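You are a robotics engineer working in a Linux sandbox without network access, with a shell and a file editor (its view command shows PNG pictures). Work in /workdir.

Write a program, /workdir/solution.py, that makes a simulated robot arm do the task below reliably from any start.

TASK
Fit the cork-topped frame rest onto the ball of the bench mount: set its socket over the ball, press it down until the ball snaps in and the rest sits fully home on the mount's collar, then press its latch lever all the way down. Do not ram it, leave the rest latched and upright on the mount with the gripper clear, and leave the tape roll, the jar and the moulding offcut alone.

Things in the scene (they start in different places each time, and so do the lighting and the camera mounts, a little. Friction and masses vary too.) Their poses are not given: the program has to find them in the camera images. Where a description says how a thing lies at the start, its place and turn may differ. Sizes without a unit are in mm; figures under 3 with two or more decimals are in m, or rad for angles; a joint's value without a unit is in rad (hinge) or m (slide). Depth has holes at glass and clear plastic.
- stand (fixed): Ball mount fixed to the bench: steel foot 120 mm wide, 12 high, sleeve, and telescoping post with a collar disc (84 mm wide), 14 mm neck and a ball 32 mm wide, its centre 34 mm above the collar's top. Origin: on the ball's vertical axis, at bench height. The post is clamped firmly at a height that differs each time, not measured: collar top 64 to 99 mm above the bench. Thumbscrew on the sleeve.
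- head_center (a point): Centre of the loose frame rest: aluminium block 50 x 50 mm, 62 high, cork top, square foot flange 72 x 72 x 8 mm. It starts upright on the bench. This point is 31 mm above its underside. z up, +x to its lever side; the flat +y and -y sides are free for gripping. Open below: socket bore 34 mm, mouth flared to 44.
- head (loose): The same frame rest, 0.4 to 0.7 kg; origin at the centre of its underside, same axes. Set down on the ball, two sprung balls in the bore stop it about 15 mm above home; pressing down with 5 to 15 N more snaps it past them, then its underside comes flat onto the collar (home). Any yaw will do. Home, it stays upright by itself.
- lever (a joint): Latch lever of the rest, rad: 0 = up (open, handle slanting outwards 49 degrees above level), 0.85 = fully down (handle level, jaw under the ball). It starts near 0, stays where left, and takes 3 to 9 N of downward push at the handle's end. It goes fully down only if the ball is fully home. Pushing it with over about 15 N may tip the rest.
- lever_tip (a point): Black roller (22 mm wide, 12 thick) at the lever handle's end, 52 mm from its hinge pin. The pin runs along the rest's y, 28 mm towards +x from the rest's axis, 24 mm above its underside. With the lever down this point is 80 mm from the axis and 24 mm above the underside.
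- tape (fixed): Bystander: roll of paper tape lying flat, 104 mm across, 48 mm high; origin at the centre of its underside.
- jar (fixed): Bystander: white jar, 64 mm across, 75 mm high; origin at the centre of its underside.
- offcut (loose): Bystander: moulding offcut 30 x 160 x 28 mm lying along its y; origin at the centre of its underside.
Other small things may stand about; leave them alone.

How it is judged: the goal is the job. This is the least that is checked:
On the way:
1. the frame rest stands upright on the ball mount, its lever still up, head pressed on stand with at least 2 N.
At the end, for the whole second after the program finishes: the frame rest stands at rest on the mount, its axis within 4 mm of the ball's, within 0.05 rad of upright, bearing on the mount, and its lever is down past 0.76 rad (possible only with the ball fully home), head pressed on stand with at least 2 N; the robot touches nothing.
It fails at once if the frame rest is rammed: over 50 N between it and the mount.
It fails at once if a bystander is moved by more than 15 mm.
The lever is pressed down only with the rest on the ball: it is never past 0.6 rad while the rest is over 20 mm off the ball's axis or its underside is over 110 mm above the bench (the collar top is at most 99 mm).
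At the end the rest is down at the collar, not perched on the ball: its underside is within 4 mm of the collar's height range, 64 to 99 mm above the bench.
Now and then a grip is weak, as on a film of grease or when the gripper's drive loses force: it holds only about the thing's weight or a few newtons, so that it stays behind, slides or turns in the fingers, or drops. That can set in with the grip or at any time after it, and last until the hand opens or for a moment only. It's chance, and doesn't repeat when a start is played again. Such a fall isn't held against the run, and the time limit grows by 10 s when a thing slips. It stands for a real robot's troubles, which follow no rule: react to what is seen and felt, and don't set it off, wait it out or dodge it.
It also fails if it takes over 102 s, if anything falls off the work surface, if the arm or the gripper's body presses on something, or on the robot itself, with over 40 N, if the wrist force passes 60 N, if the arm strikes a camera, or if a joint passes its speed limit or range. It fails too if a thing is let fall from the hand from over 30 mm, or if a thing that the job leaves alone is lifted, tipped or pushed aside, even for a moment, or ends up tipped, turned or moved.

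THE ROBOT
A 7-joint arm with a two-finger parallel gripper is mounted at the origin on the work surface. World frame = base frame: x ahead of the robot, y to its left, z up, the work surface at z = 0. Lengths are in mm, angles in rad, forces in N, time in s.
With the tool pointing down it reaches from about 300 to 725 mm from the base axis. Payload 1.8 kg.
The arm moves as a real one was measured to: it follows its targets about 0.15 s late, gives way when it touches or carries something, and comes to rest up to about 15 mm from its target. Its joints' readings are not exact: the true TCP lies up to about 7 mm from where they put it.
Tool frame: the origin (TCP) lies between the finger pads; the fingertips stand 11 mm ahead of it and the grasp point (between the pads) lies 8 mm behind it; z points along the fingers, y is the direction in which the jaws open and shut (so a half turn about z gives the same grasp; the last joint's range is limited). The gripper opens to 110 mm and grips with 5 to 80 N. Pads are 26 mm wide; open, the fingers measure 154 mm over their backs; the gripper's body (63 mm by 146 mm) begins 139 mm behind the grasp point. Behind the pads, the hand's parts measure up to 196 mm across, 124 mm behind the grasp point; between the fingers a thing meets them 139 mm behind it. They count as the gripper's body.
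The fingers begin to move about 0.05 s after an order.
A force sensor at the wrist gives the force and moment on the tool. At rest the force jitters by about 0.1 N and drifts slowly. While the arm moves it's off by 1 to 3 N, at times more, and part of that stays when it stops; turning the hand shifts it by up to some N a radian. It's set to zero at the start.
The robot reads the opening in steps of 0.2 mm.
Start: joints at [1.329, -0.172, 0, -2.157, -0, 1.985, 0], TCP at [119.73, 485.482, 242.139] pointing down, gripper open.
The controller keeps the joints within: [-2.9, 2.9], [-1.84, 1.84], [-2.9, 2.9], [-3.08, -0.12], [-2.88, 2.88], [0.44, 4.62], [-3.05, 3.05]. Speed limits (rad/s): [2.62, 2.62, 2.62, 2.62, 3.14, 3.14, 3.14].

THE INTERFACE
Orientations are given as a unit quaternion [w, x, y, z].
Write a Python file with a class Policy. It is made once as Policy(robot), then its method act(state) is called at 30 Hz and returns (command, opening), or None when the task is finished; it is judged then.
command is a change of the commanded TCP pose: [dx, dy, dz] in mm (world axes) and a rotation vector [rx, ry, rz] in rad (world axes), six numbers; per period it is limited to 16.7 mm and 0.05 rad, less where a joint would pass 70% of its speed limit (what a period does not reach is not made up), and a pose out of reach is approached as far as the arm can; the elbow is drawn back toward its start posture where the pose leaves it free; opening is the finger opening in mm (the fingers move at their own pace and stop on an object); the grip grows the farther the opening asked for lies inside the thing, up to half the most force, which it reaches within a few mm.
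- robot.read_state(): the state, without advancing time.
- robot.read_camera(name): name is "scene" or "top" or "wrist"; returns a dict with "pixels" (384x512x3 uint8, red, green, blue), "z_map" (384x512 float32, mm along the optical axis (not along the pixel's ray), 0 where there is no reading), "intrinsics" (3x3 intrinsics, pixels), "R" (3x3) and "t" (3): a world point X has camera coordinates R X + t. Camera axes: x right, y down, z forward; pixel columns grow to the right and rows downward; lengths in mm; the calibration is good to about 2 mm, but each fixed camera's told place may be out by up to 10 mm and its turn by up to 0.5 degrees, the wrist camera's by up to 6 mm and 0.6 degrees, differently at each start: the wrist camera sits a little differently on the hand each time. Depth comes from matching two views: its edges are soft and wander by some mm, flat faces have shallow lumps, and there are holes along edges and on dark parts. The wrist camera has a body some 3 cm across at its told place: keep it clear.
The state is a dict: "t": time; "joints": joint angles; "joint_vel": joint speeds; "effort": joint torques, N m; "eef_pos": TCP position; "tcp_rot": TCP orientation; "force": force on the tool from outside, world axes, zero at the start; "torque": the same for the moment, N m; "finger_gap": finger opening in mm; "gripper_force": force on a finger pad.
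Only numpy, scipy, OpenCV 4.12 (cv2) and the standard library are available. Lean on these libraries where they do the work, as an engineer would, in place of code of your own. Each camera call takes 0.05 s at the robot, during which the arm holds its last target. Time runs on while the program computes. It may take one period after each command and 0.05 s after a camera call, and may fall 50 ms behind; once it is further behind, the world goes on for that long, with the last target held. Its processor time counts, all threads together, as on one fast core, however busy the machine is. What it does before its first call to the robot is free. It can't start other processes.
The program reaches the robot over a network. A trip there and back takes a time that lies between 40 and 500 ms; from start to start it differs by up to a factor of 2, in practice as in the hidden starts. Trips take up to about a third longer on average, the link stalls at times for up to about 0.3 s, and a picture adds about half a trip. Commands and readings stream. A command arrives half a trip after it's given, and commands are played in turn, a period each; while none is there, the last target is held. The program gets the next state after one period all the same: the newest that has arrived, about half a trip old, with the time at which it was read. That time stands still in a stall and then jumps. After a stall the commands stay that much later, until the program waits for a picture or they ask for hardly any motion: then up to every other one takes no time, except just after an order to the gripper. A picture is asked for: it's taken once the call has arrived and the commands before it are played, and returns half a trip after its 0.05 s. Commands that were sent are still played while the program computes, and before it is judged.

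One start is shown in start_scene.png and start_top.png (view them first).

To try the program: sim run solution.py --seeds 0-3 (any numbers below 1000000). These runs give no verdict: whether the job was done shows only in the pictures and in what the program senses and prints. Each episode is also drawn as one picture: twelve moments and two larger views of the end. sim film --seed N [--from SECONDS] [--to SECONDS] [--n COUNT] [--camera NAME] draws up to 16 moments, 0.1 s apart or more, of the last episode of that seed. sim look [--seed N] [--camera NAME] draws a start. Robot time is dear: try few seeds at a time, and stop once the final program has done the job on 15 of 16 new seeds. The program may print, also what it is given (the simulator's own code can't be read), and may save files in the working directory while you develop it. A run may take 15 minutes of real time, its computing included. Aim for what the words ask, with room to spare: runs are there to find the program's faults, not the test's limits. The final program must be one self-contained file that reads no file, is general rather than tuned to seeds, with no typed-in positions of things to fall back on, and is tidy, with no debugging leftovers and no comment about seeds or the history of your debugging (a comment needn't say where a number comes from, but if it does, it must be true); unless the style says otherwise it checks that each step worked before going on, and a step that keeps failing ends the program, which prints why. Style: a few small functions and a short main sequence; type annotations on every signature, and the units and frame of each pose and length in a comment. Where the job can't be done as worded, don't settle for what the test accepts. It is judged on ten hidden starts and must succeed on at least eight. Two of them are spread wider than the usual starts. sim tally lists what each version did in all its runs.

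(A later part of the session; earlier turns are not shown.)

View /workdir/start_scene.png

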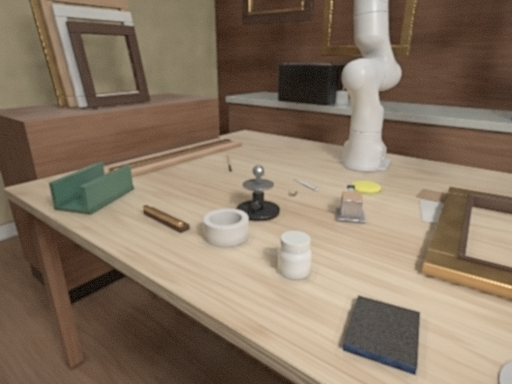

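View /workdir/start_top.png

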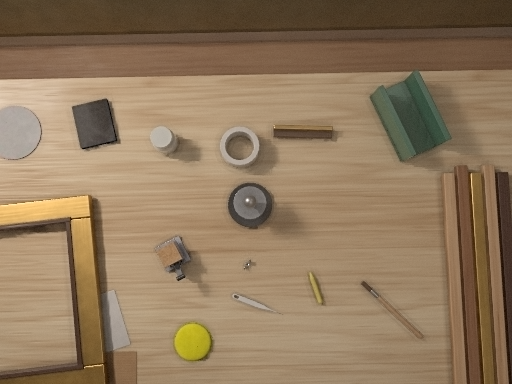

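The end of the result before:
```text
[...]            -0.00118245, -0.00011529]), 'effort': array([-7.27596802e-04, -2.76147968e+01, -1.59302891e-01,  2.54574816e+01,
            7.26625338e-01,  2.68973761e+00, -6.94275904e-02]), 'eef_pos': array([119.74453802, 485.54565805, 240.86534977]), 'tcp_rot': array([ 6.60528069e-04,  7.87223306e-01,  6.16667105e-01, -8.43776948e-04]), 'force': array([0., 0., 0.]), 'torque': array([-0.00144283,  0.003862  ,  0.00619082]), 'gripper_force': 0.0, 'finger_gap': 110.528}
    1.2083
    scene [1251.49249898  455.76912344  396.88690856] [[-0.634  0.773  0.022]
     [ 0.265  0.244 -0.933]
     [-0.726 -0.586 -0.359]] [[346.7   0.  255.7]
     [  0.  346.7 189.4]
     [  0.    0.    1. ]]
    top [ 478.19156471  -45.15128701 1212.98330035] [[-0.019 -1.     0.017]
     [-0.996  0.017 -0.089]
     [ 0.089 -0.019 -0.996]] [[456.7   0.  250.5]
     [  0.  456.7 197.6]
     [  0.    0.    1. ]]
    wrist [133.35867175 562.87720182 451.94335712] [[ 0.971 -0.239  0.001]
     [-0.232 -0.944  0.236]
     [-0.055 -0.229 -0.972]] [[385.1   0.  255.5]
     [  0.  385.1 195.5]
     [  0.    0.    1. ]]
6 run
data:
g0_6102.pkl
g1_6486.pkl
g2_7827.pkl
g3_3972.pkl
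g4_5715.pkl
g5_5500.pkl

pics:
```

```bash
cd /workdir; cat > viz.py <<'E'
import numpy as np, cv2, pickle, glob
def cloud(c):
    z=c['z_map'];K=c['intrinsics'];v,u=np.mgrid[:z.shape[0],:z.shape[1]]
    p=np.stack([(u-K[0,2])/K[0,0]*z,(v-K[1,2])/K[1,1]*z,z],-1)
    return (p-c['t'])@c['R']
def hm(c,lo=-10,hi=150):
    X=cloud(c); h=np.clip((X[...,2]-lo)/(hi-lo)*255,0,255).astype(np.uint8)
    im=cv2.applyColorMap(h,cv2.COLORMAP_TURBO); im[c['z_map']==0]=0; return im
def rgb(c): return np.ascontiguousarray(c['pixels'][...,::-1])
if __name__=='__main__':
    D=[pickle.load(open(f,'rb')) for f in sorted(glob.glob('data/g*'))]
    rows=[np.hstack([rgb(d['top']),hm(d['top']),rgb(d['scene'])]) for d in D]
    cv2.imwrite('a.png',np.vstack(rows[:3]));cv2.imwrite('b.png',np.vstack(rows[3:]))
    cv2.imwrite('c.png',np.hstack([rgb(D[0]['wrist']),hm(D[0]['wrist']),hm(D[0]['scene'])]))
E
python3 viz.py
```

View /workdir/a.png

View /workdir/b.png

View /workdir/c.png

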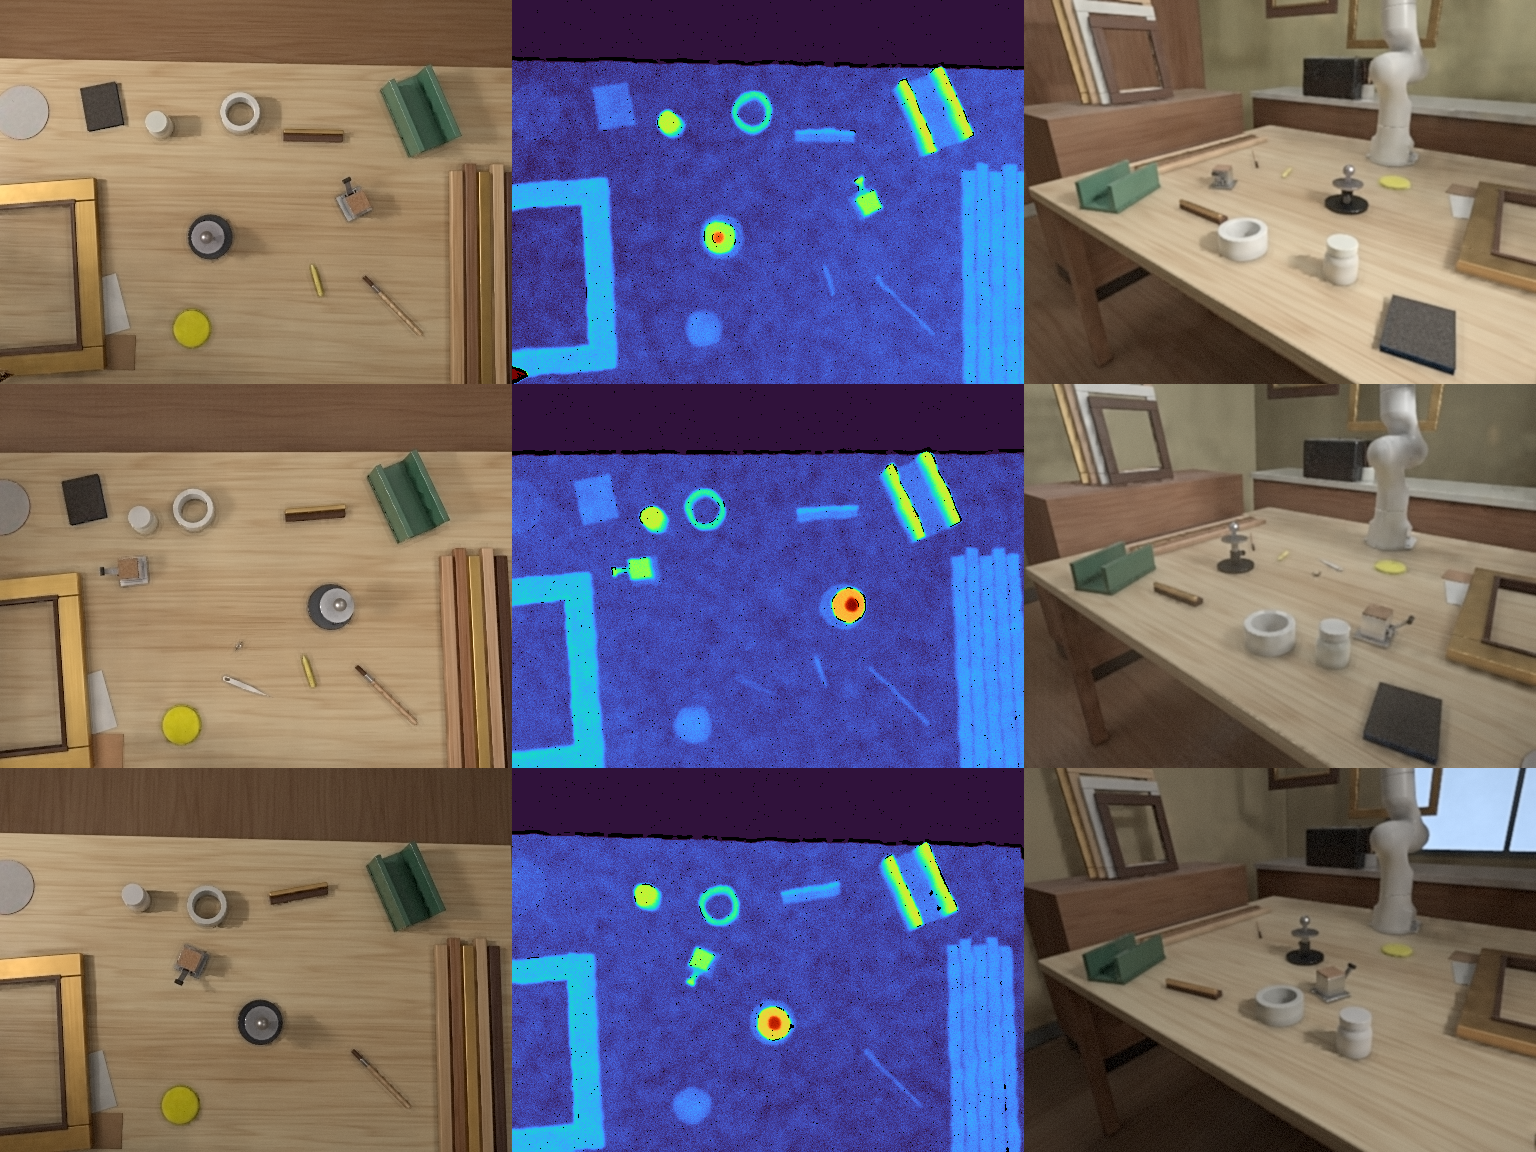

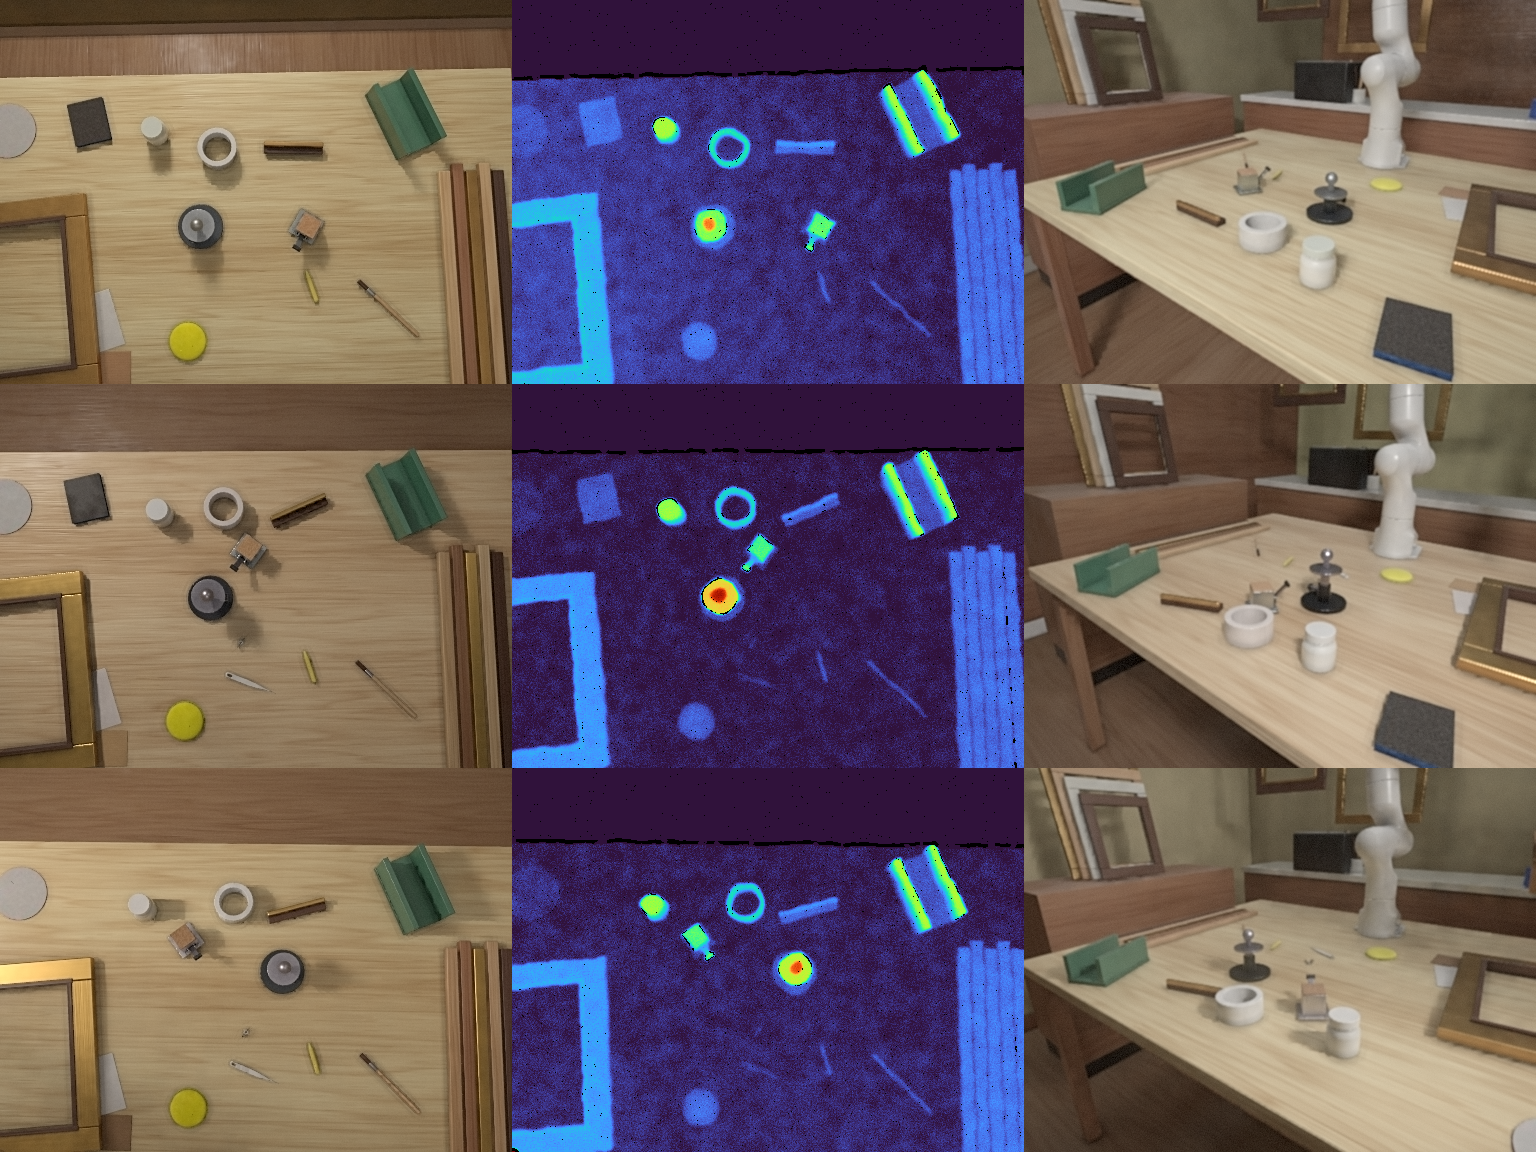

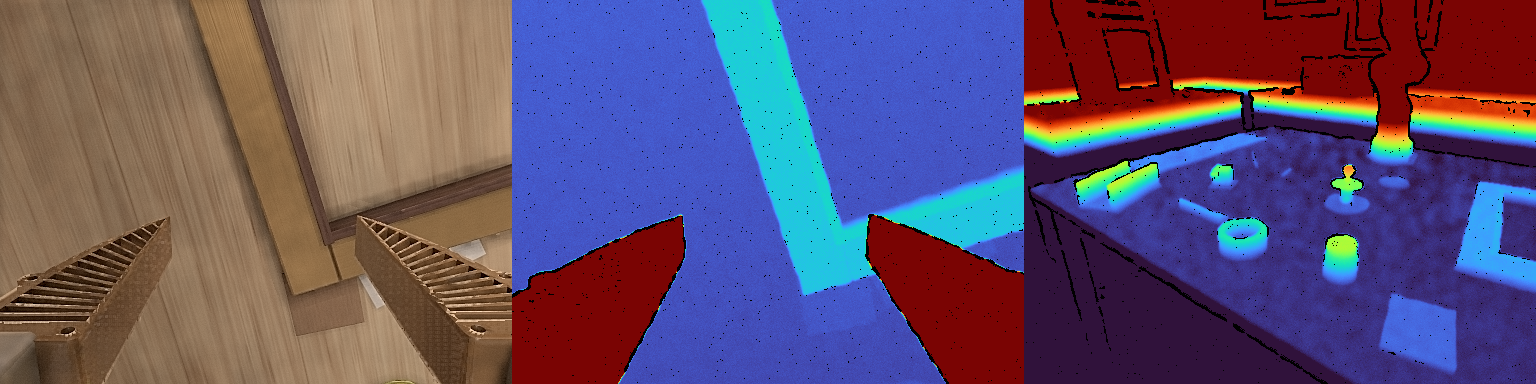

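```bash
cd /workdir; cat > t1.py <<'E'
from viz import *
from scipy import ndimage as ni
D=[pickle.load(open(f,'rb')) for f in sorted(glob.glob('data/g*'))]
for d in D:
    c=d['top'];X=cloud(c);ok=(c['z_map']>0)
    m=ok&(abs(X[...,2])<25)
    for tol in (8,5,3):
        P=X[m][::7];co=np.linalg.lstsq(np.c_[P[:,:2],np.ones(len(P))],P[:,2],rcond=None)[0]
        h=X[...,2]-X[...,:2]@co[:2]-co[2]; m=ok&(abs(h)<tol)
    print(co.round(4),h[m].std())
    L,n=ni.label(ok&(h>40))
    for i in range(1,n+1):
        k=L==i
        if k.sum()>60:
            top=np.percentile(h[k],85); kk=k&(h>top-6)
            print('  ',k.sum(),kk.sum(),X[kk].mean(0).round(),top.round(),h[k].max().round(),c['pixels'][kk].mean(0).round())
d=D[0];c=d['wrist'];s=d['state']
from scipy.spatial.transform import Rotation as Ro
R=Ro.from_quat(np.roll(s['tcp_rot'],-1)).as_matrix()
print((-c['R'].T@c['t']-s['eef_pos'])@R, c['R']@R)
for d in D:
    c=d['wrist'];T=(cloud(c)-s['eef_pos'])@R
    for sg in(-1,1):
        k=(c['z_map']>0)&(T[...,2]<30)&(T[...,1]*sg>0)
        P=T[k]
        out=[]
        for z in(-60,-30,-10,0,8):
            q=P[abs(P[:,2]-z)<2]
            if len(q): out.append((z,np.percentile(q[:,0],[3,97]).round(1).tolist(),np.percentile(q[:,1],[3,97]).round(1).tolist()))
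        print(out,np.percentile(P[:,2],99.9).round(1))
E
python3 t1.py
```

```text
[-1.9000e-03 -5.3000e-03  2.4513e+00] 1.5990895636899998
   946 374 [ 830. -532.   82.] 79.0 87.0 [ 84. 107.  87.]
   895 373 [ 792. -439.   83.] 80.0 88.0 [ 91. 114.  93.]
   457 362 [804. -16.  48.] 49.0 54.0 [198. 189. 176.]
   446 266 [762. 199.  76.] 78.0 82.0 [200. 193. 179.]
   66 25 [ 623. -295.   66.] 64.0 68.0 [58. 47. 36.]
   408 292 [ 567. -319.   66.] 65.0 69.0 [142. 108.  81.]
   806 137 [470.  58. 104.] 83.0 120.0 [113. 104.  98.]
   69 22 [187. 451. 283.] 283.0 293.0 [78. 57. 34.]
[-1.7000e-03  1.1000e-03  3.1055e+00] 1.585715632952001
   959 407 [ 833. -524.   79.] 79.0 85.0 [ 85. 105.  85.]
   934 404 [ 792. -433.   80.] 79.0 87.0 [ 91. 110.  89.]
   412 345 [791.  79.  48.] 49.0 53.0 [188. 178. 166.]
   483 299 [760. 206.  78.] 77.0 81.0 [178. 170. 160.]
   433 317 [632. 238.  64.] 63.0 69.0 [138. 106.  78.]
   901 149 [ 532. -277.  137.] 119.0 150.0 [133. 124. 116.]
[ 0.0032  0.0014 -0.2022] 1.5942570142201726
   919 368 [ 837. -524.   80.] 80.0 85.0 [55. 72. 57.]
   922 385 [ 795. -435.   80.] 79.0 85.0 [61. 77. 61.]
   479 301 [775. 236.  77.] 76.0 80.0 [170. 162. 155.]
   410 338 [762.  48.  49.] 49.0 53.0 [155. 147. 137.]
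   360 260 [613.  90.  64.] 64.0 68.0 [134. 101.  74.]
   900 152 [455. -96. 128.] 113.0 140.0 [95. 88. 82.]
[-0.0024  0.0075 -1.8242] 1.593663105082026
   928 399 [ 820. -512.   70.] 79.0 85.0 [72. 95. 72.]
   875 383 [ 780. -419.   70.] 78.0 84.0 [ 79. 101.  77.]
   448 276 [772. 199.  71.] 75.0 80.0 [185. 182. 166.]
   437 354 [725.  35.  44.] 49.0 56.0 [188. 179. 166.]
   825 138 [520.  81. 102.] 88.0 118.0 [114. 110. 101.]
   401 283 [ 510. -198.   58.] 64.0 68.0 [158. 121.  88.]
[-1.1000e-03  4.0000e-04 -7.4121e+00] 1.5938819622433449
   909 361 [ 830. -525.   70.] 80.0 85.0 [65. 88. 70.]
   868 361 [ 786. -434.   70.] 79.0 87.0 [72. 93. 75.]
   436 338 [781.   2.  39.] 49.0 54.0 [173. 161. 151.]
   481 297 [768. 169.  67.] 77.0 83.0 [178. 173. 166.]
   368 262 [668. -64.  54.] 64.0 68.0 [146. 114.  83.]
   946 158 [545.  39. 133.] 131.0 153.0 [95. 87. 84.]
[-3.8000e-03  2.0000e-04 -4.0599e+00] 1.5955903092882937
   906 375 [ 812. -526.   70.] 78.0 85.0 [74. 95. 76.]
   895 376 [ 780. -432.   71.] 79.0 85.0 [ 83. 102.  82.]
   385 308 [762.  -1.  40.] 49.0 53.0 [181. 172. 161.]
   461 269 [748. 239.  67.] 76.0 82.0 [189. 180. 171.]
   371 267 [669. 125.  56.] 64.0 68.0 [142. 108.  79.]
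   839 142 [ 582. -133.  112.] 102.0 134.0 [109.  99.  97.]
[  77.88934352   -5.30092697 -211.24071043] [[ 6.47588909e-04  9.99999006e-01 -1.25270925e-03]
 [-9.72309825e-01  3.36905135e-04 -2.33695295e-01]
 [-2.33694640e-01  1.36936000e-03  9.72309076e-01]]
[(-60, [-10.3, 13.1], [-84.7, -55.0]), (-30, [-14.0, 13.1], [-77.3, -55.2]), (-10, [-10.0, 12.8], [-75.5, -54.9]), (0, [-31.4, 12.6], [-95.2, -54.9]), (8, [-20.0, 11.2], [-77.6, -56.2])] 21.4
[(-60, [-9.4, 13.6], [54.5, 84.6]), (-30, [-10.8, 13.6], [54.1, 74.7]), (-10, [-28.4, 13.5], [54.4, 76.4]), (0, [-10.5, 13.5], [54.5, 75.6]), (8, [-57.8, 12.3], [55.9, 100.3])] 15.8
[(-60, [-12.5, 9.9], [-84.1, -53.2]), (-30, [-15.8, 9.7], [-76.1, -53.5]), (-10, [-15.1, 9.5], [-70.3, -53.9]), (0, [-16.0, 9.7], [-63.1, -53.7]), (8, [-26.0, 8.0], [-119.0, -54.8])] 19.0
[(-60, [-13.5, 10.7], [55.9, 86.2]), (-30, [-13.6, 10.5], [55.8, 76.3]), (-10, [-16.6, 9.6], [55.8, 74.3]), (0, [-14.1, 10.0], [55.7, 75.6]), (8, [-44.2, 8.6], [56.5, 149.7])] 23.1
[(-60, [-14.2, 9.1], [-87.4, -54.1]), (-30, [-14.7, 9.1], [-86.1, -54.0]), (-10, [-16.5, 9.0], [-86.8, -54.0]), (0, [-17.6, 8.5], [-86.1, -53.9]), (8, [-20.6, 8.0], [-90.0, -54.4])] 20.5
[(-60, [-14.7, 8.7], [55.1, 85.0]), (-30, [-15.0, 8.7], [55.1, 77.3]), (-10, [-17.7, 8.4], [55.2, 78.9]), (0, [-18.7, 8.6], [55.2, 71.8]), (8, [-33.5, 7.7], [55.9, 90.2])] 21.7
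[(-60, [-13.3, 11.0], [-88.2, -59.0]), (-30, [-12.3, 10.7], [-82.5, -58.5]), (-10, [-19.5, 10.6], [-78.4, -59.0]), (0, [-16.3, 10.0], [-99.6, -59.2]), (8, [-17.2, 8.9], [-84.1, -60.2])] 22.3
[(-60, [-13.0, 11.7], [50.1, 79.8]), (-30, [-12.1, 10.9], [49.8, 72.2]), (-10, [-15.9, 10.9], [50.4, 64.8]), (0, [-16.4, 10.9], [50.2, 62.4]), (8, [-22.3, 9.1], [51.2, 65.4])] 26.0
[(-60, [-4.5, 18.1], [-87.2, -53.5]), (-30, [-5.2, 17.8], [-78.7, -53.6]), (-10, [-6.1, 17.4], [-79.8, -53.1]), (0, [-8.3, 17.2], [-89.2, -53.1]), (8, [-45.0, 17.2], [-91.3, -53.5])] 15.4
[(-60, [-6.5, 17.8], [55.6, 86.0]), (-30, [-7.4, 17.4], [55.8, 79.1]), (-10, [-8.2, 17.4], [55.8, 71.3]), (0, [-20.4, 17.2], [55.7, 73.2]), (8, [-12.1, 16.8], [56.2, 92.4])] 23.2
[(-60, [-8.7, 14.4], [-87.1, -54.8]), (-30, [-10.1, 14.3], [-78.6, -54.9]), (-10, [-10.6, 14.0], [-76.4, -55.0]), (0, [-9.5, 13.4], [-83.9, -55.0]), (8, [-96.9, 13.3], [-90.9, -55.0])] 18.9
[(-60, [-8.2, 15.4], [54.2, 84.7]), (-30, [-13.7, 15.1], [54.5, 78.8]), (-10, [-9.0, 14.8], [54.3, 77.4]), (0, [-12.7, 15.0], [54.1, 104.6]), (8, [-19.8, 15.0], [53.9, 88.7])] 22.9
```

```bash
cd /workdir; cat > ex1.py <<'E'
import numpy as np, pickle, cv2
from scipy import ndimage as ni
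from scipy.spatial.transform import Rotation as Ro
def cloud(c):
    z=c['z_map'];K=c['intrinsics'];v,u=np.mgrid[:z.shape[0],:z.shape[1]]
    p=np.stack([(u-K[0,2])/K[0,0]*z,(v-K[1,2])/K[1,1]*z,z],-1)
    return (p-c['t'])@c['R']
def down(y): return Ro.from_euler('z',y)*Ro.from_euler('x',np.pi)
class Policy:
    def __init__(s,r):
        s.r=r;s.s=r.read_state();s.p=s.s['eef_pos'].copy();s.R=Ro.from_quat(np.roll(s.s['tcp_rot'],-1));s.o=110.
        s.log=[];s.pics=[];s.tag='';s.g=s.main()
    def act(s,st):
        s.s=st;s.log.append((s.tag,st,s.p.copy(),s.R.as_quat()))
        try: return next(s.g)
        except StopIteration:
            pickle.dump((s.log,s.pics),open(f'data/e{s.key}.pkl','wb'));return None
    def step(s,p,R):
        c=np.r_[p-s.p,(R*s.R.inv()).as_rotvec()];s.p=p;s.R=R;return c,s.o
    def move(s,p,yaw,v=250):
        p0,R0=s.p,s.R;rv=(down(yaw)*R0.inv()).as_rotvec();p=np.array(p,float)
        n=int(30*max(np.linalg.norm(p-p0)/v,np.linalg.norm(rv)/.85,.4))+1
        for i in range(1,n+1):
            a=i/n;a=a*a*(3-2*a)
            yield s.step(p0+a*(p-p0),Ro.from_rotvec(a*rv)*R0)
    def wait(s,t):
        for i in range(int(t*30)): yield s.step(s.p,s.R)
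    def pic(s,n='wrist'):
        c=s.r.read_camera(n);s.pics.append((s.tag,c,s.r.read_state()));return c
    def rep(s,tag):
        e=(Ro.from_quat(np.roll(s.s['tcp_rot'],-1))*s.R.inv()).as_rotvec()
        print(tag,round(s.s['t'],2),(s.s['eef_pos']-s.p).round(1),e.round(3),s.s['force'].round(1),s.s['finger_gap'],s.s['gripper_force'])
    def main(s):
        c=s.pic('top');s.key=int(abs(c['t'][0])*100);X=cloud(c);ok=c['z_map']>0;m=ok&(abs(X[...,2])<25)
        for tol in (8,5,3):
            P=X[m][::7];co=np.linalg.lstsq(np.c_[P[:,:2],np.ones(len(P))],P[:,2],rcond=None)[0]
            h=X[...,2]-X[...,:2]@co[:2]-co[2]; m=ok&(abs(h)<tol)
        L,n=ni.label(ok&(h>40))
        for i in range(1,n+1):
            k=L==i
            if k.sum()<200: continue
            top=np.percentile(h[k],85)
            if 105<h[k].max()<165: st=X[k&(h>h[k].max()-12)].mean(0)
            elif 59<top<69:
                kk=cv2.morphologyEx((k&(h>55)).astype(np.uint8),cv2.MORPH_OPEN,np.ones((9,9)))>0
                he=X[kk].mean(0);d=X[...,:2]-he[:2];r=np.linalg.norm(d,axis=-1)
                v=d[(r>45)&(r<72)&(h>50)&ok].mean(0);yaw=np.arctan2(v[1],v[0])
        print(st,he,yaw)
        a=np.arctan2(st[1],st[0])
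        s.tag='tostand';yield from s.move([*st[:2],230],a);yield from s.wait(1.5);s.rep('st');s.pic()
        s.tag='low';yield from s.move([*st[:2],st[2]+40],a);yield from s.wait(1);s.rep('st');s.pic()
        s.tag='ramp'
        p=s.p.copy()
        for d in ([10,0,0],[0,0,0],[0,10,0],[0,0,0],[0,0,10],[0,0,0]):
            yield from s.move(p+d,a,8)
        yield from s.move([*st[:2],200],a)
        b=np.arctan2(he[1],he[0]);y=b+(yaw-b+np.pi/2)%np.pi-np.pi/2
        s.tag='tohead';yield from s.move([*he[:2],200],y);yield from s.wait(1);s.rep('he');s.pic()
        s.tag='low';yield from s.move([*he[:2],110],y);yield from s.wait(1);s.rep('he');s.pic()
        s.o=0;yield from s.wait(1.5);s.rep('closed');s.pic()
E
sim run ex1.py --seeds 0-1; ls data pics
```

```text
seed 0: ran (24.73 s)
  peaks (forces smoothed over 0.04 s; joint_speed as a share of its limit): {'wrist_N': 3.87, 'joint_speed': 0.28}
  printed:
    [ 531.70710449 -278.29954656  144.06794089] [633.44720693 238.82917596  63.30617856] 1.7171801971191927
    st 5.28 [ 5.2 -1.3 -3.7] [-0.005 -0.023  0.009] [ 1.4 -3.7 -0. ] 110.057 0.0
    st 7.11 [-1.3  3.4 -3.4] [0.018 0.008 0.012] [ 1.3 -2.9 -0.3] 110.057 0.0
    he 19.14 [ 2.5  0.2 -2.9] [ 0.004 -0.018 -0.014] [-1.1 -0.1  0. ] 110.057 0.0
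    he 21.02 [ 0.  -1.2 -2.1] [-0.007  0.008 -0.011] [-1.2  0.3 -0.2] 110.057 0.0
    closed 22.92 [-0.7 -1.5 -3.7] [-0.009  0.011 -0.011] [-0.9  0.4  0.1] 0.471 0.0
seed 1: ran (22.89 s)
  peaks (forces smoothed over 0.04 s; joint_speed as a share of its limit): {'wrist_N': 3.57, 'joint_speed': 0.23}
  printed:
    [519.54518401  81.37464455 109.56180492] [ 510.92006478 -199.41181575   55.92106085] 2.5871220279477756
    st 4.17 [-1.5 -3.  -0.4] [-0.009 -0.008  0.019] [-1.7  0.3 -0.3] 110.057 0.0
    st 6.16 [-0.2 -3.4 -1.5] [-0.017  0.005  0.003] [-1.9  0.1 -0.5] 110.057 0.0
    he 16.87 [ 1.1 -4.3 -2.1] [-0.019 -0.016  0.024] [-2.5  0.7 -0.1] 110.057 0.0
    he 18.85 [-0.7 -3.3 -1.6] [-0.011  0.008  0.015] [-2.2  1.  -0.3] 110.057 0.0
    closed 20.89 [-0.4 -2.1 -1.9] [-0.006  0.006  0.015] [-2.5  0.3 -0.1] 0.471 0.0
seed 0 drawn, picture: /workdir/pics/film_8_0.png
seed 1 drawn, picture: /workdir/pics/film_8_1.png
2 run
data:
e3972.pkl
e6486.pkl
g0_6102.pkl
g1_6486.pkl
g2_7827.pkl
g3_3972.pkl
g4_5715.pkl
g5_5500.pkl

pics:
film_8_0.png
film_8_1.png
```

```bash
cd /workdir; cat > t2.py <<'E'
from viz import *
from scipy.spatial.transform import Rotation as Ro
rows=[]
for k in ('6486','3972'):
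    log,pics=pickle.load(open(f'data/e{k}.pkl','rb'))
    rows.append(np.hstack([rgb(p[1]) for p in pics[1:5]]));rows.append(np.hstack([hm(p[1]) for p in pics[1:5]]))
    if k=='6486':
      for i,(tag,s,p,q) in enumerate(log):
        if i%6==0: print(tag,round(s['t'],2),p.round(1),(s['eef_pos']-p).round(1),(Ro.from_quat(np.roll(s['tcp_rot'],-1))*Ro.from_quat(q).inv()).as_rotvec().round(3),s['force'].round(1),s['finger_gap'])
cv2.imwrite('a.png',np.vstack(rows))
E
python3 t2.py
```

View /workdir/a.png

```text
 0.0 [119.7 485.5 240.9] [0. 0. 0.] [0. 0. 0.] [0. 0. 0.] 110.528
tostand 0.47 [123.6 478.3 240.8] [-3.9  7.2  0.1] [-0.     0.     0.017] [ 0.  -0.1 -0.1] 110.528
tostand 0.67 [134.7 457.9 240.5] [-14.9  27.7   0.4] [-0.     0.     0.066] [-0.1  0.  -0. ] 110.057
tostand 0.88 [151.9 425.9 240. ] [-28.9  56.6  -0.8] [-0.003  0.002  0.133] [-0.9  0.7 -0.3] 110.057
tostand 1.07 [174.5 384.1 239.4] [-37.3  80.5  -2.6] [-0.008  0.008  0.194] [-0.4  2.   0. ] 110.057
tostand 1.27 [201.4 334.1 238.7] [-45.5  98.9  -1.1] [-0.004  0.014  0.241] [-1.   0.6 -0.1] 110.057
tostand 1.48 [231.8 277.7 237.9] [-51.4 111.8  -0.3] [-0.003  0.014  0.276] [0.3 0.9 0.5] 110.057
tostand 1.68 [264.8 216.7 237. ] [-55.5 120.4   0.3] [-0.003  0.015  0.303] [ 0.2 -0.5 -0.2] 110.057
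tostand 1.88 [299.3 152.6 236.1] [-58.3 125.5   0.9] [-0.     0.015  0.322] [ 1.4 -0.2  0.1] 110.057
tostand 2.08 [334.6  87.3 235.2] [-60.2 127.5   1.6] [0.005 0.01  0.329] [ 1.1 -0.4 -0.5] 110.057
tostand 2.27 [369.6  22.3 234.3] [-61.  126.9   2.3] [ 0.011 -0.001  0.318] [3.  0.2 0.8] 110.057
tostand 2.48 [403.4 -40.4 233.4] [-67.5 121.6   0.5] [ 0.011 -0.002  0.298] [ 0.5 -0.3 -0.7] 110.057
tostand 2.67 [435.2 -99.4 232.5] [-71.2 116.7   3.8] [ 0.019 -0.012  0.283] [ 2.1 -1.2 -0.6] 110.057
tostand 2.87 [ 464.  -152.8  231.8] [-67.7 110.7   5. ] [ 0.015 -0.023  0.269] [ 2.1 -3.   0.5] 110.057
tostand 3.08 [ 488.9 -198.9  231.1] [-60.   93.    4.1] [-0.005 -0.022  0.236] [ 2.1 -0.5  1.2] 110.057
tostand 3.27 [ 508.9 -236.   230.6] [-52.3  78.3   4. ] [-0.008 -0.018  0.197] [ 2.6 -3.   0.9] 110.057
tostand 3.48 [ 523.1 -262.4  230.2] [-41.9  60.1   3.4] [-0.01  -0.015  0.15 ] [ 1.9 -2.6 -0.9] 110.057
tostand 3.67 [ 530.7 -276.5  230. ] [-26.4  36.4   1.7] [-0.017 -0.018  0.093] [ 0.8 -4.  -0.1] 110.057
tostand 3.87 [ 531.7 -278.3  230. ] [-9.9 10.2 -0.4] [-0.026 -0.025  0.035] [ 2.8 -3.5 -0.4] 110.057
tostand 4.07 [ 531.7 -278.3  230. ] [-0.6 -3.8 -2. ] [-0.028 -0.021  0.006] [ 2.  -3.9  0.8] 110.057
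tostand 4.28 [ 531.7 -278.3  230. ] [ 1.6 -4.8 -2.4] [-0.024 -0.016  0.005] [ 2.  -3.2  0.3] 110.057
tostand 4.47 [ 531.7 -278.3  230. ] [ 2.4 -3.7 -2.5] [-0.02  -0.017  0.006] [ 1.8 -3.  -0.5] 110.057
tostand 4.67 [ 531.7 -278.3  230. ] [ 3.1 -3.2 -3. ] [-0.016 -0.018  0.006] [ 1.5 -3.7 -0.4] 110.057
tostand 4.88 [ 531.7 -278.3  230. ] [ 3.9 -2.5 -3.3] [-0.012 -0.02   0.007] [ 1.5 -3.6 -0.2] 110.057
tostand 5.08 [ 531.7 -278.3  230. ] [ 4.6 -1.9 -3.5] [-0.009 -0.022  0.008] [ 1.6 -3.6 -0.4] 110.057
tostand 5.28 [ 531.7 -278.3  230. ] [ 5.2 -1.3 -3.7] [-0.005 -0.023  0.009] [ 1.4 -3.7 -0. ] 110.057
low 5.88 [ 531.7 -278.3  209.7] [ 6.3 -0.3 16.3] [ 0.001 -0.025  0.01 ] [ 1.6 -3.5  0. ] 110.057
low 6.07 [ 531.7 -278.3  184.8] [ 6.3 -0.1 41.1] [ 0.001 -0.025  0.01 ] [ 1.5 -3.2  0.2] 110.057
low 6.28 [ 531.7 -278.3  184.1] [-1.   3.5 25.8] [ 0.013 -0.001  0.01 ] [-0.  -3.3  1. ] 110.057
low 6.47 [ 531.7 -278.3  184.1] [-3.7  3.6 -3.1] [0.016 0.016 0.009] [ 1.  -3.1 -1.8] 110.057
low 6.67 [ 531.7 -278.3  184.1] [-1.6  3.1 -4.2] [0.016 0.011 0.009] [ 1.7 -3.1  0.2] 110.057
low 6.88 [ 531.7 -278.3  184.1] [-1.3  3.1 -3. ] [0.017 0.008 0.01 ] [ 1.5 -3.2 -0.1] 110.057
low 7.08 [ 531.7 -278.3  184.1] [-1.3  3.4 -3.4] [0.017 0.008 0.012] [ 1.5 -3.1 -0.2] 110.057
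ramp 7.67 [ 532.2 -278.3  184.1] [-1.9  3.4 -3.5] [0.019 0.008 0.015] [ 1.6 -3.1 -0.2] 110.057
ramp 7.88 [ 533.7 -278.3  184.1] [-3.4  3.5 -3.5] [0.019 0.008 0.015] [ 1.8 -2.9 -0.3] 110.057
ramp 8.07 [ 535.9 -278.3  184.1] [-5.3  3.7 -3.7] [0.019 0.008 0.017] [ 1.9 -2.8 -0.3] 110.057
ramp 8.27 [ 538.3 -278.3  184.1] [-6.8  4.2 -3.5] [0.019 0.007 0.018] [ 1.7 -3.1 -0.2] 110.057
ramp 8.47 [ 540.3 -278.3  184.1] [-7.2  4.8 -2.5] [0.018 0.004 0.018] [ 1.3 -3.4 -0.1] 110.057
ramp 8.68 [ 541.5 -278.3  184.1] [-6.9  5.4 -1.4] [0.017 0.002 0.018] [ 1.6 -3.5 -0.4] 110.057
ramp 8.87 [ 541.5 -278.3  184.1] [-5.6  5.8 -0.5] [0.017 0.    0.018] [ 1.5 -3.2 -0.4] 110.057
ramp 9.07 [ 540.3 -278.3  184.1] [-3.5  5.9 -0.1] [ 0.016 -0.001  0.018] [ 1.3 -3.5 -0.1] 110.057
ramp 9.28 [ 538.3 -278.3  184.1] [-1.3  5.7 -0.4] [ 0.016 -0.     0.018] [ 1.5 -3.3  0.1] 110.057
ramp 9.45 [ 535.9 -278.3  184.1] [ 0.7  5.1 -0.5] [ 0.016 -0.     0.018] [ 1.6 -3.2 -0.1] 110.057
ramp 9.68 [ 533.7 -278.3  184.1] [ 2.3  4.  -0.6] [0.016 0.    0.018] [ 1.7 -3.7  0.2] 110.057
ramp 9.88 [ 532.2 -278.3  184.1] [ 3.4  3.2 -0.6] [0.016 0.    0.017] [ 1.6 -3.3 -0. ] 110.057
ramp 10.07 [ 531.7 -278.3  184.1] [ 3.3  2.2 -0.6] [0.015 0.001 0.016] [ 1.6 -3.3 -0.1] 110.057
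ramp 10.28 [ 531.7 -277.4  184.1] [ 2.8  0.6 -0.8] [0.015 0.001 0.016] [ 1.6 -3.6  0.1] 110.057
ramp 10.47 [ 531.7 -275.6  184.1] [ 2.5 -1.2 -1.2] [0.016 0.002 0.016] [ 1.8 -3.4  0.1] 110.057
ramp 10.68 [ 531.7 -273.3  184.1] [ 2.7 -2.8 -1.3] [0.016 0.002 0.017] [ 1.9 -3.5  0.5] 110.057
ramp 10.88 [ 531.7 -271.   184.1] [ 3.2 -3.3 -1.7] [0.017 0.003 0.018] [ 1.5 -3.5  0.2] 110.057
ramp 11.07 [ 531.7 -269.2  184.1] [ 3.7 -3.  -2.3] [0.017 0.004 0.018] [ 1.6 -3.3 -0.5] 110.057
ramp 11.27 [ 531.7 -268.3  184.1] [ 3.8 -1.8 -2.5] [0.018 0.005 0.018] [ 1.4 -3.5 -0.2] 110.057
ramp 11.47 [ 531.7 -268.8  184.1] [ 3.6  0.8 -2.3] [0.018 0.005 0.018] [ 1.6 -3.4 -0.9] 110.057
ramp 11.68 [ 531.7 -270.3  184.1] [ 3.3  3.4 -2.2] [0.018 0.005 0.018] [ 1.5 -3.5 -0.1] 110.057
ramp 11.87 [ 531.7 -272.5  184.1] [ 3.   5.2 -2.2] [0.018 0.006 0.018] [ 1.5 -3.4 -0.1] 110.057
ramp 12.07 [ 531.7 -274.9  184.1] [ 2.3  6.2 -2.2] [0.018 0.006 0.016] [ 2.  -3.  -0.4] 110.057
ramp 12.28 [ 531.7 -276.9  184.1] [ 1.4  6.5 -2.2] [0.017 0.006 0.013] [ 1.6 -2.8 -0.3] 110.057
ramp 12.47 [ 531.7 -278.1  184.1] [ 0.5  5.9 -2.2] [0.017 0.006 0.01 ] [ 1.5 -2.6 -0. ] 110.057
ramp 12.67 [ 531.7 -278.3  184.2] [-0.3  4.5 -2.4] [0.017 0.006 0.007] [ 1.5 -3.3 -0.2] 110.057
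ramp 12.88 [ 531.7 -278.3  185.5] [-0.9  3.4 -3.7] [0.017 0.006 0.006] [ 1.8 -2.9 -0. ] 110.057
ramp 13.07 [ 531.7 -278.3  187.5] [-0.9  3.4 -5.7] [0.017 0.006 0.006] [ 2.1 -3.  -0.1] 110.057
ramp 13.28 [ 531.7 -278.3  189.9] [-0.8  3.5 -8. ] [0.017 0.006 0.006] [ 1.9 -3.1 -0.3] 110.057
ramp 13.47 [ 531.7 -278.3  192. ] [-0.5  3.3 -8.9] [0.016 0.004 0.006] [ 1.2 -3.   0. ] 110.057
ramp 13.67 [ 531.7 -278.3  193.6] [ 0.3  2.9 -7.9] [0.014 0.    0.006] [ 1.8 -3.3 -0.2] 110.057
ramp 13.88 [ 531.7 -278.3  194. ] [ 1.2  2.4 -6.2] [ 0.012 -0.003  0.007] [ 1.4 -3.1 -0.1] 110.057
ramp 14.07 [ 531.7 -278.3  193.2] [ 1.9  2.1 -3.8] [ 0.011 -0.006  0.007] [ 1.7 -2.9  0.2] 110.057
ramp 14.28 [ 531.7 -278.3  191.4] [ 2.2  2.  -1.5] [ 0.011 -0.007  0.007] [ 1.6 -3.1 -0.1] 110.057
ramp 14.47 [ 531.7 -278.3  189.1] [2.1 2.  0.8] [ 0.011 -0.007  0.007] [ 1.5 -3.1 -0.1] 110.057
ramp 14.68 [ 531.7 -278.3  186.8] [2.1 2.  3.1] [ 0.011 -0.007  0.007] [ 1.5 -3.1 -0.1] 110.057
ramp 14.87 [ 531.7 -278.3  185. ] [2.  2.  4.7] [ 0.011 -0.006  0.007] [ 1.4 -3.2 -0.3] 110.057
ramp 15.07 [ 531.7 -278.3  184.1] [0.7 2.7 3.7] [ 0.013 -0.003  0.007] [ 1.4 -3.1  0.2] 110.057
ramp 15.28 [ 531.7 -278.3  189.3] [-0.   3.1 -3.5] [0.014 0.    0.007] [ 1.7 -3.4 -0. ] 110.057
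ramp 15.47 [ 531.7 -278.3  199. ] [ -0.2   3.2 -13.8] [0.015 0.001 0.008] [ 1.6 -3.4 -0.2] 110.057
tohead 15.68 [ 532.5 -274.4  200. ] [ -0.3  -1.1 -13.9] [ 0.014 -0.001 -0.009] [ 2.3 -3.4 -1. ] 110.057
tohead 15.88 [ 536.3 -255.   200. ] [  0.5 -22.8  -5.1] [ 0.007 -0.015 -0.091] [ 2.1 -3.3  0.3] 110.057
tohead 16.07 [ 542.8 -221.9  200. ] [ -3.3 -52.1  -2.4] [ 0.006 -0.019 -0.223] [ 1.6 -4.3  0. ] 110.057
tohead 16.27 [ 551.4 -178.1  200. ] [ -3.6 -75.6  -3.1] [ 0.011 -0.017 -0.347] [ 2.2 -5.1 -0.6] 110.057
tohead 16.4 [ 561.6 -126.2  200. ] [  -8.8 -106.1   -3.7] [ 0.015 -0.012 -0.49 ] [ 0.1 -5.1  0.7] 110.057
tohead 16.67 [572.8 -69.2 200. ] [ -10.4 -102.8   -2.5] [ 0.019 -0.005 -0.511] [2.3 0.7 1.2] 110.057
tohead 16.88 [584.5  -9.8 200. ] [ -17.4 -124.2   -2. ] [ 0.019 -0.001 -0.592] [ 2.1 -4.5  0.7] 110.057
tohead 17.07 [596.1  49.1 200. ] [ -18.9 -121.    -2. ] [ 0.023  0.003 -0.612] [ 3.4 -3.6  1.3] 110.057
tohead 17.27 [607.1 104.8 200. ] [ -25.4 -117.7   -1.5] [ 0.021  0.004 -0.61 ] [ 1.4 -1.6  1.3] 110.057
tohead 17.47 [616.8 154.3 200. ] [ -29.4 -110.2    0.7] [ 0.02  -0.003 -0.57 ] [ 1.8 -0.5 -1.1] 110.057
tohead 17.68 [624.8 194.8 200. ] [-24.5 -92.2   0.6] [ 0.024 -0.014 -0.491] [-1.1  2.1 -0.3] 110.057
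tohead 17.88 [630.5 223.6 200. ] [-18.2 -70.3  -0.9] [ 0.029 -0.021 -0.393] [ 1.1  1.3 -0.9] 110.057
tohead 18.07 [633.2 237.8 200. ] [-13.  -43.   -0.8] [ 0.028 -0.02  -0.267] [-0.4  1.8  0.2] 110.057
tohead 18.27 [633.4 238.8 200. ] [ -7.1 -14.6  -1.1] [ 0.026 -0.018 -0.135] [-0.7  0.  -0.6] 110.057
tohead 18.48 [633.4 238.8 200. ] [-2.9  4.2 -1.9] [ 0.027 -0.014 -0.045] [-0.6  0.8 -0.5] 110.057
tohead 18.68 [633.4 238.8 200. ] [-0.   4.5 -2.4] [ 0.022 -0.012 -0.021] [-0.7  0.3 -0.2] 110.057
tohead 18.88 [633.4 238.8 200. ] [ 1.4  1.5 -2.3] [ 0.014 -0.014 -0.017] [-1.   0.3 -0.1] 110.057
tohead 19.07 [633.4 238.8 200. ] [ 2.1  0.8 -2.8] [ 0.007 -0.017 -0.014] [-1.1 -0.1 -0.4] 110.057
low 19.73 [633.4 238.8 179.7] [ 3.5 -0.4 17. ] [ 0.    -0.019 -0.013] [-1.   0.4  0.2] 110.057
low 19.93 [633.4 238.8 122.2] [ 3.5 -0.5 74.6] [ 0.001 -0.019 -0.013] [-1.   0.5 -0.1] 110.057
low 20.13 [633.4 238.8 110. ] [-2.7 -3.  68.3] [-0.009  0.005 -0.013] [-0.  -1.6  3.2] 110.057
low 20.33 [633.4 238.8 110. ] [-6.9 -2.7  4.6] [-0.011  0.027 -0.011] [-0.9 -0.5 -3.5] 110.057
low 20.52 [633.4 238.8 110. ] [ -3.4  -1.9 -12.3] [-0.009  0.023 -0.012] [-1.1 -0.7 -0.9] 110.057
low 20.73 [633.4 238.8 110. ] [ 0.1 -0.7 -2. ] [-0.006  0.008 -0.011] [-1.4  0.4  0.1] 110.057
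low 20.93 [633.4 238.8 110. ] [ 0.1 -1.  -1.9] [-0.007  0.007 -0.011] [-1.3 -0.  -0.4] 110.057
low 21.52 [633.4 238.8 110. ] [-0.3 -1.2 -2.8] [-0.008  0.009 -0.011] [-1.   0.5  0.2] 110.057
low 21.73 [633.4 238.8 110. ] [-0.3 -1.3 -2.8] [-0.008  0.009 -0.011] [-0.9  0.3  0.2] 106.917
low 21.93 [633.4 238.8 110. ] [-0.3 -1.3 -2.9] [-0.008  0.009 -0.011] [-1.   0.5  0.2] 33.598
low 22.12 [633.4 238.8 110. ] [-0.4 -1.3 -3.1] [-0.008  0.01  -0.011] [-1.1  0.3  0.1] 0.628
low 22.32 [633.4 238.8 110. ] [-0.5 -1.3 -3.3] [-0.008  0.01  -0.011] [-1.   0.4  0.1] 0.471
low 22.52 [633.4 238.8 110. ] [-0.6 -1.4 -3.5] [-0.009  0.01  -0.011] [-1.   0.4  0.1] 0.471
low 22.72 [633.4 238.8 110. ] [-0.7 -1.4 -3.6] [-0.009  0.011 -0.011] [-1.   0.3  0.1] 0.471
low 22.92 [633.4 238.8 110. ] [-0.7 -1.5 -3.7] [-0.009  0.011 -0.011] [-0.9  0.4  0.1] 0.471
```

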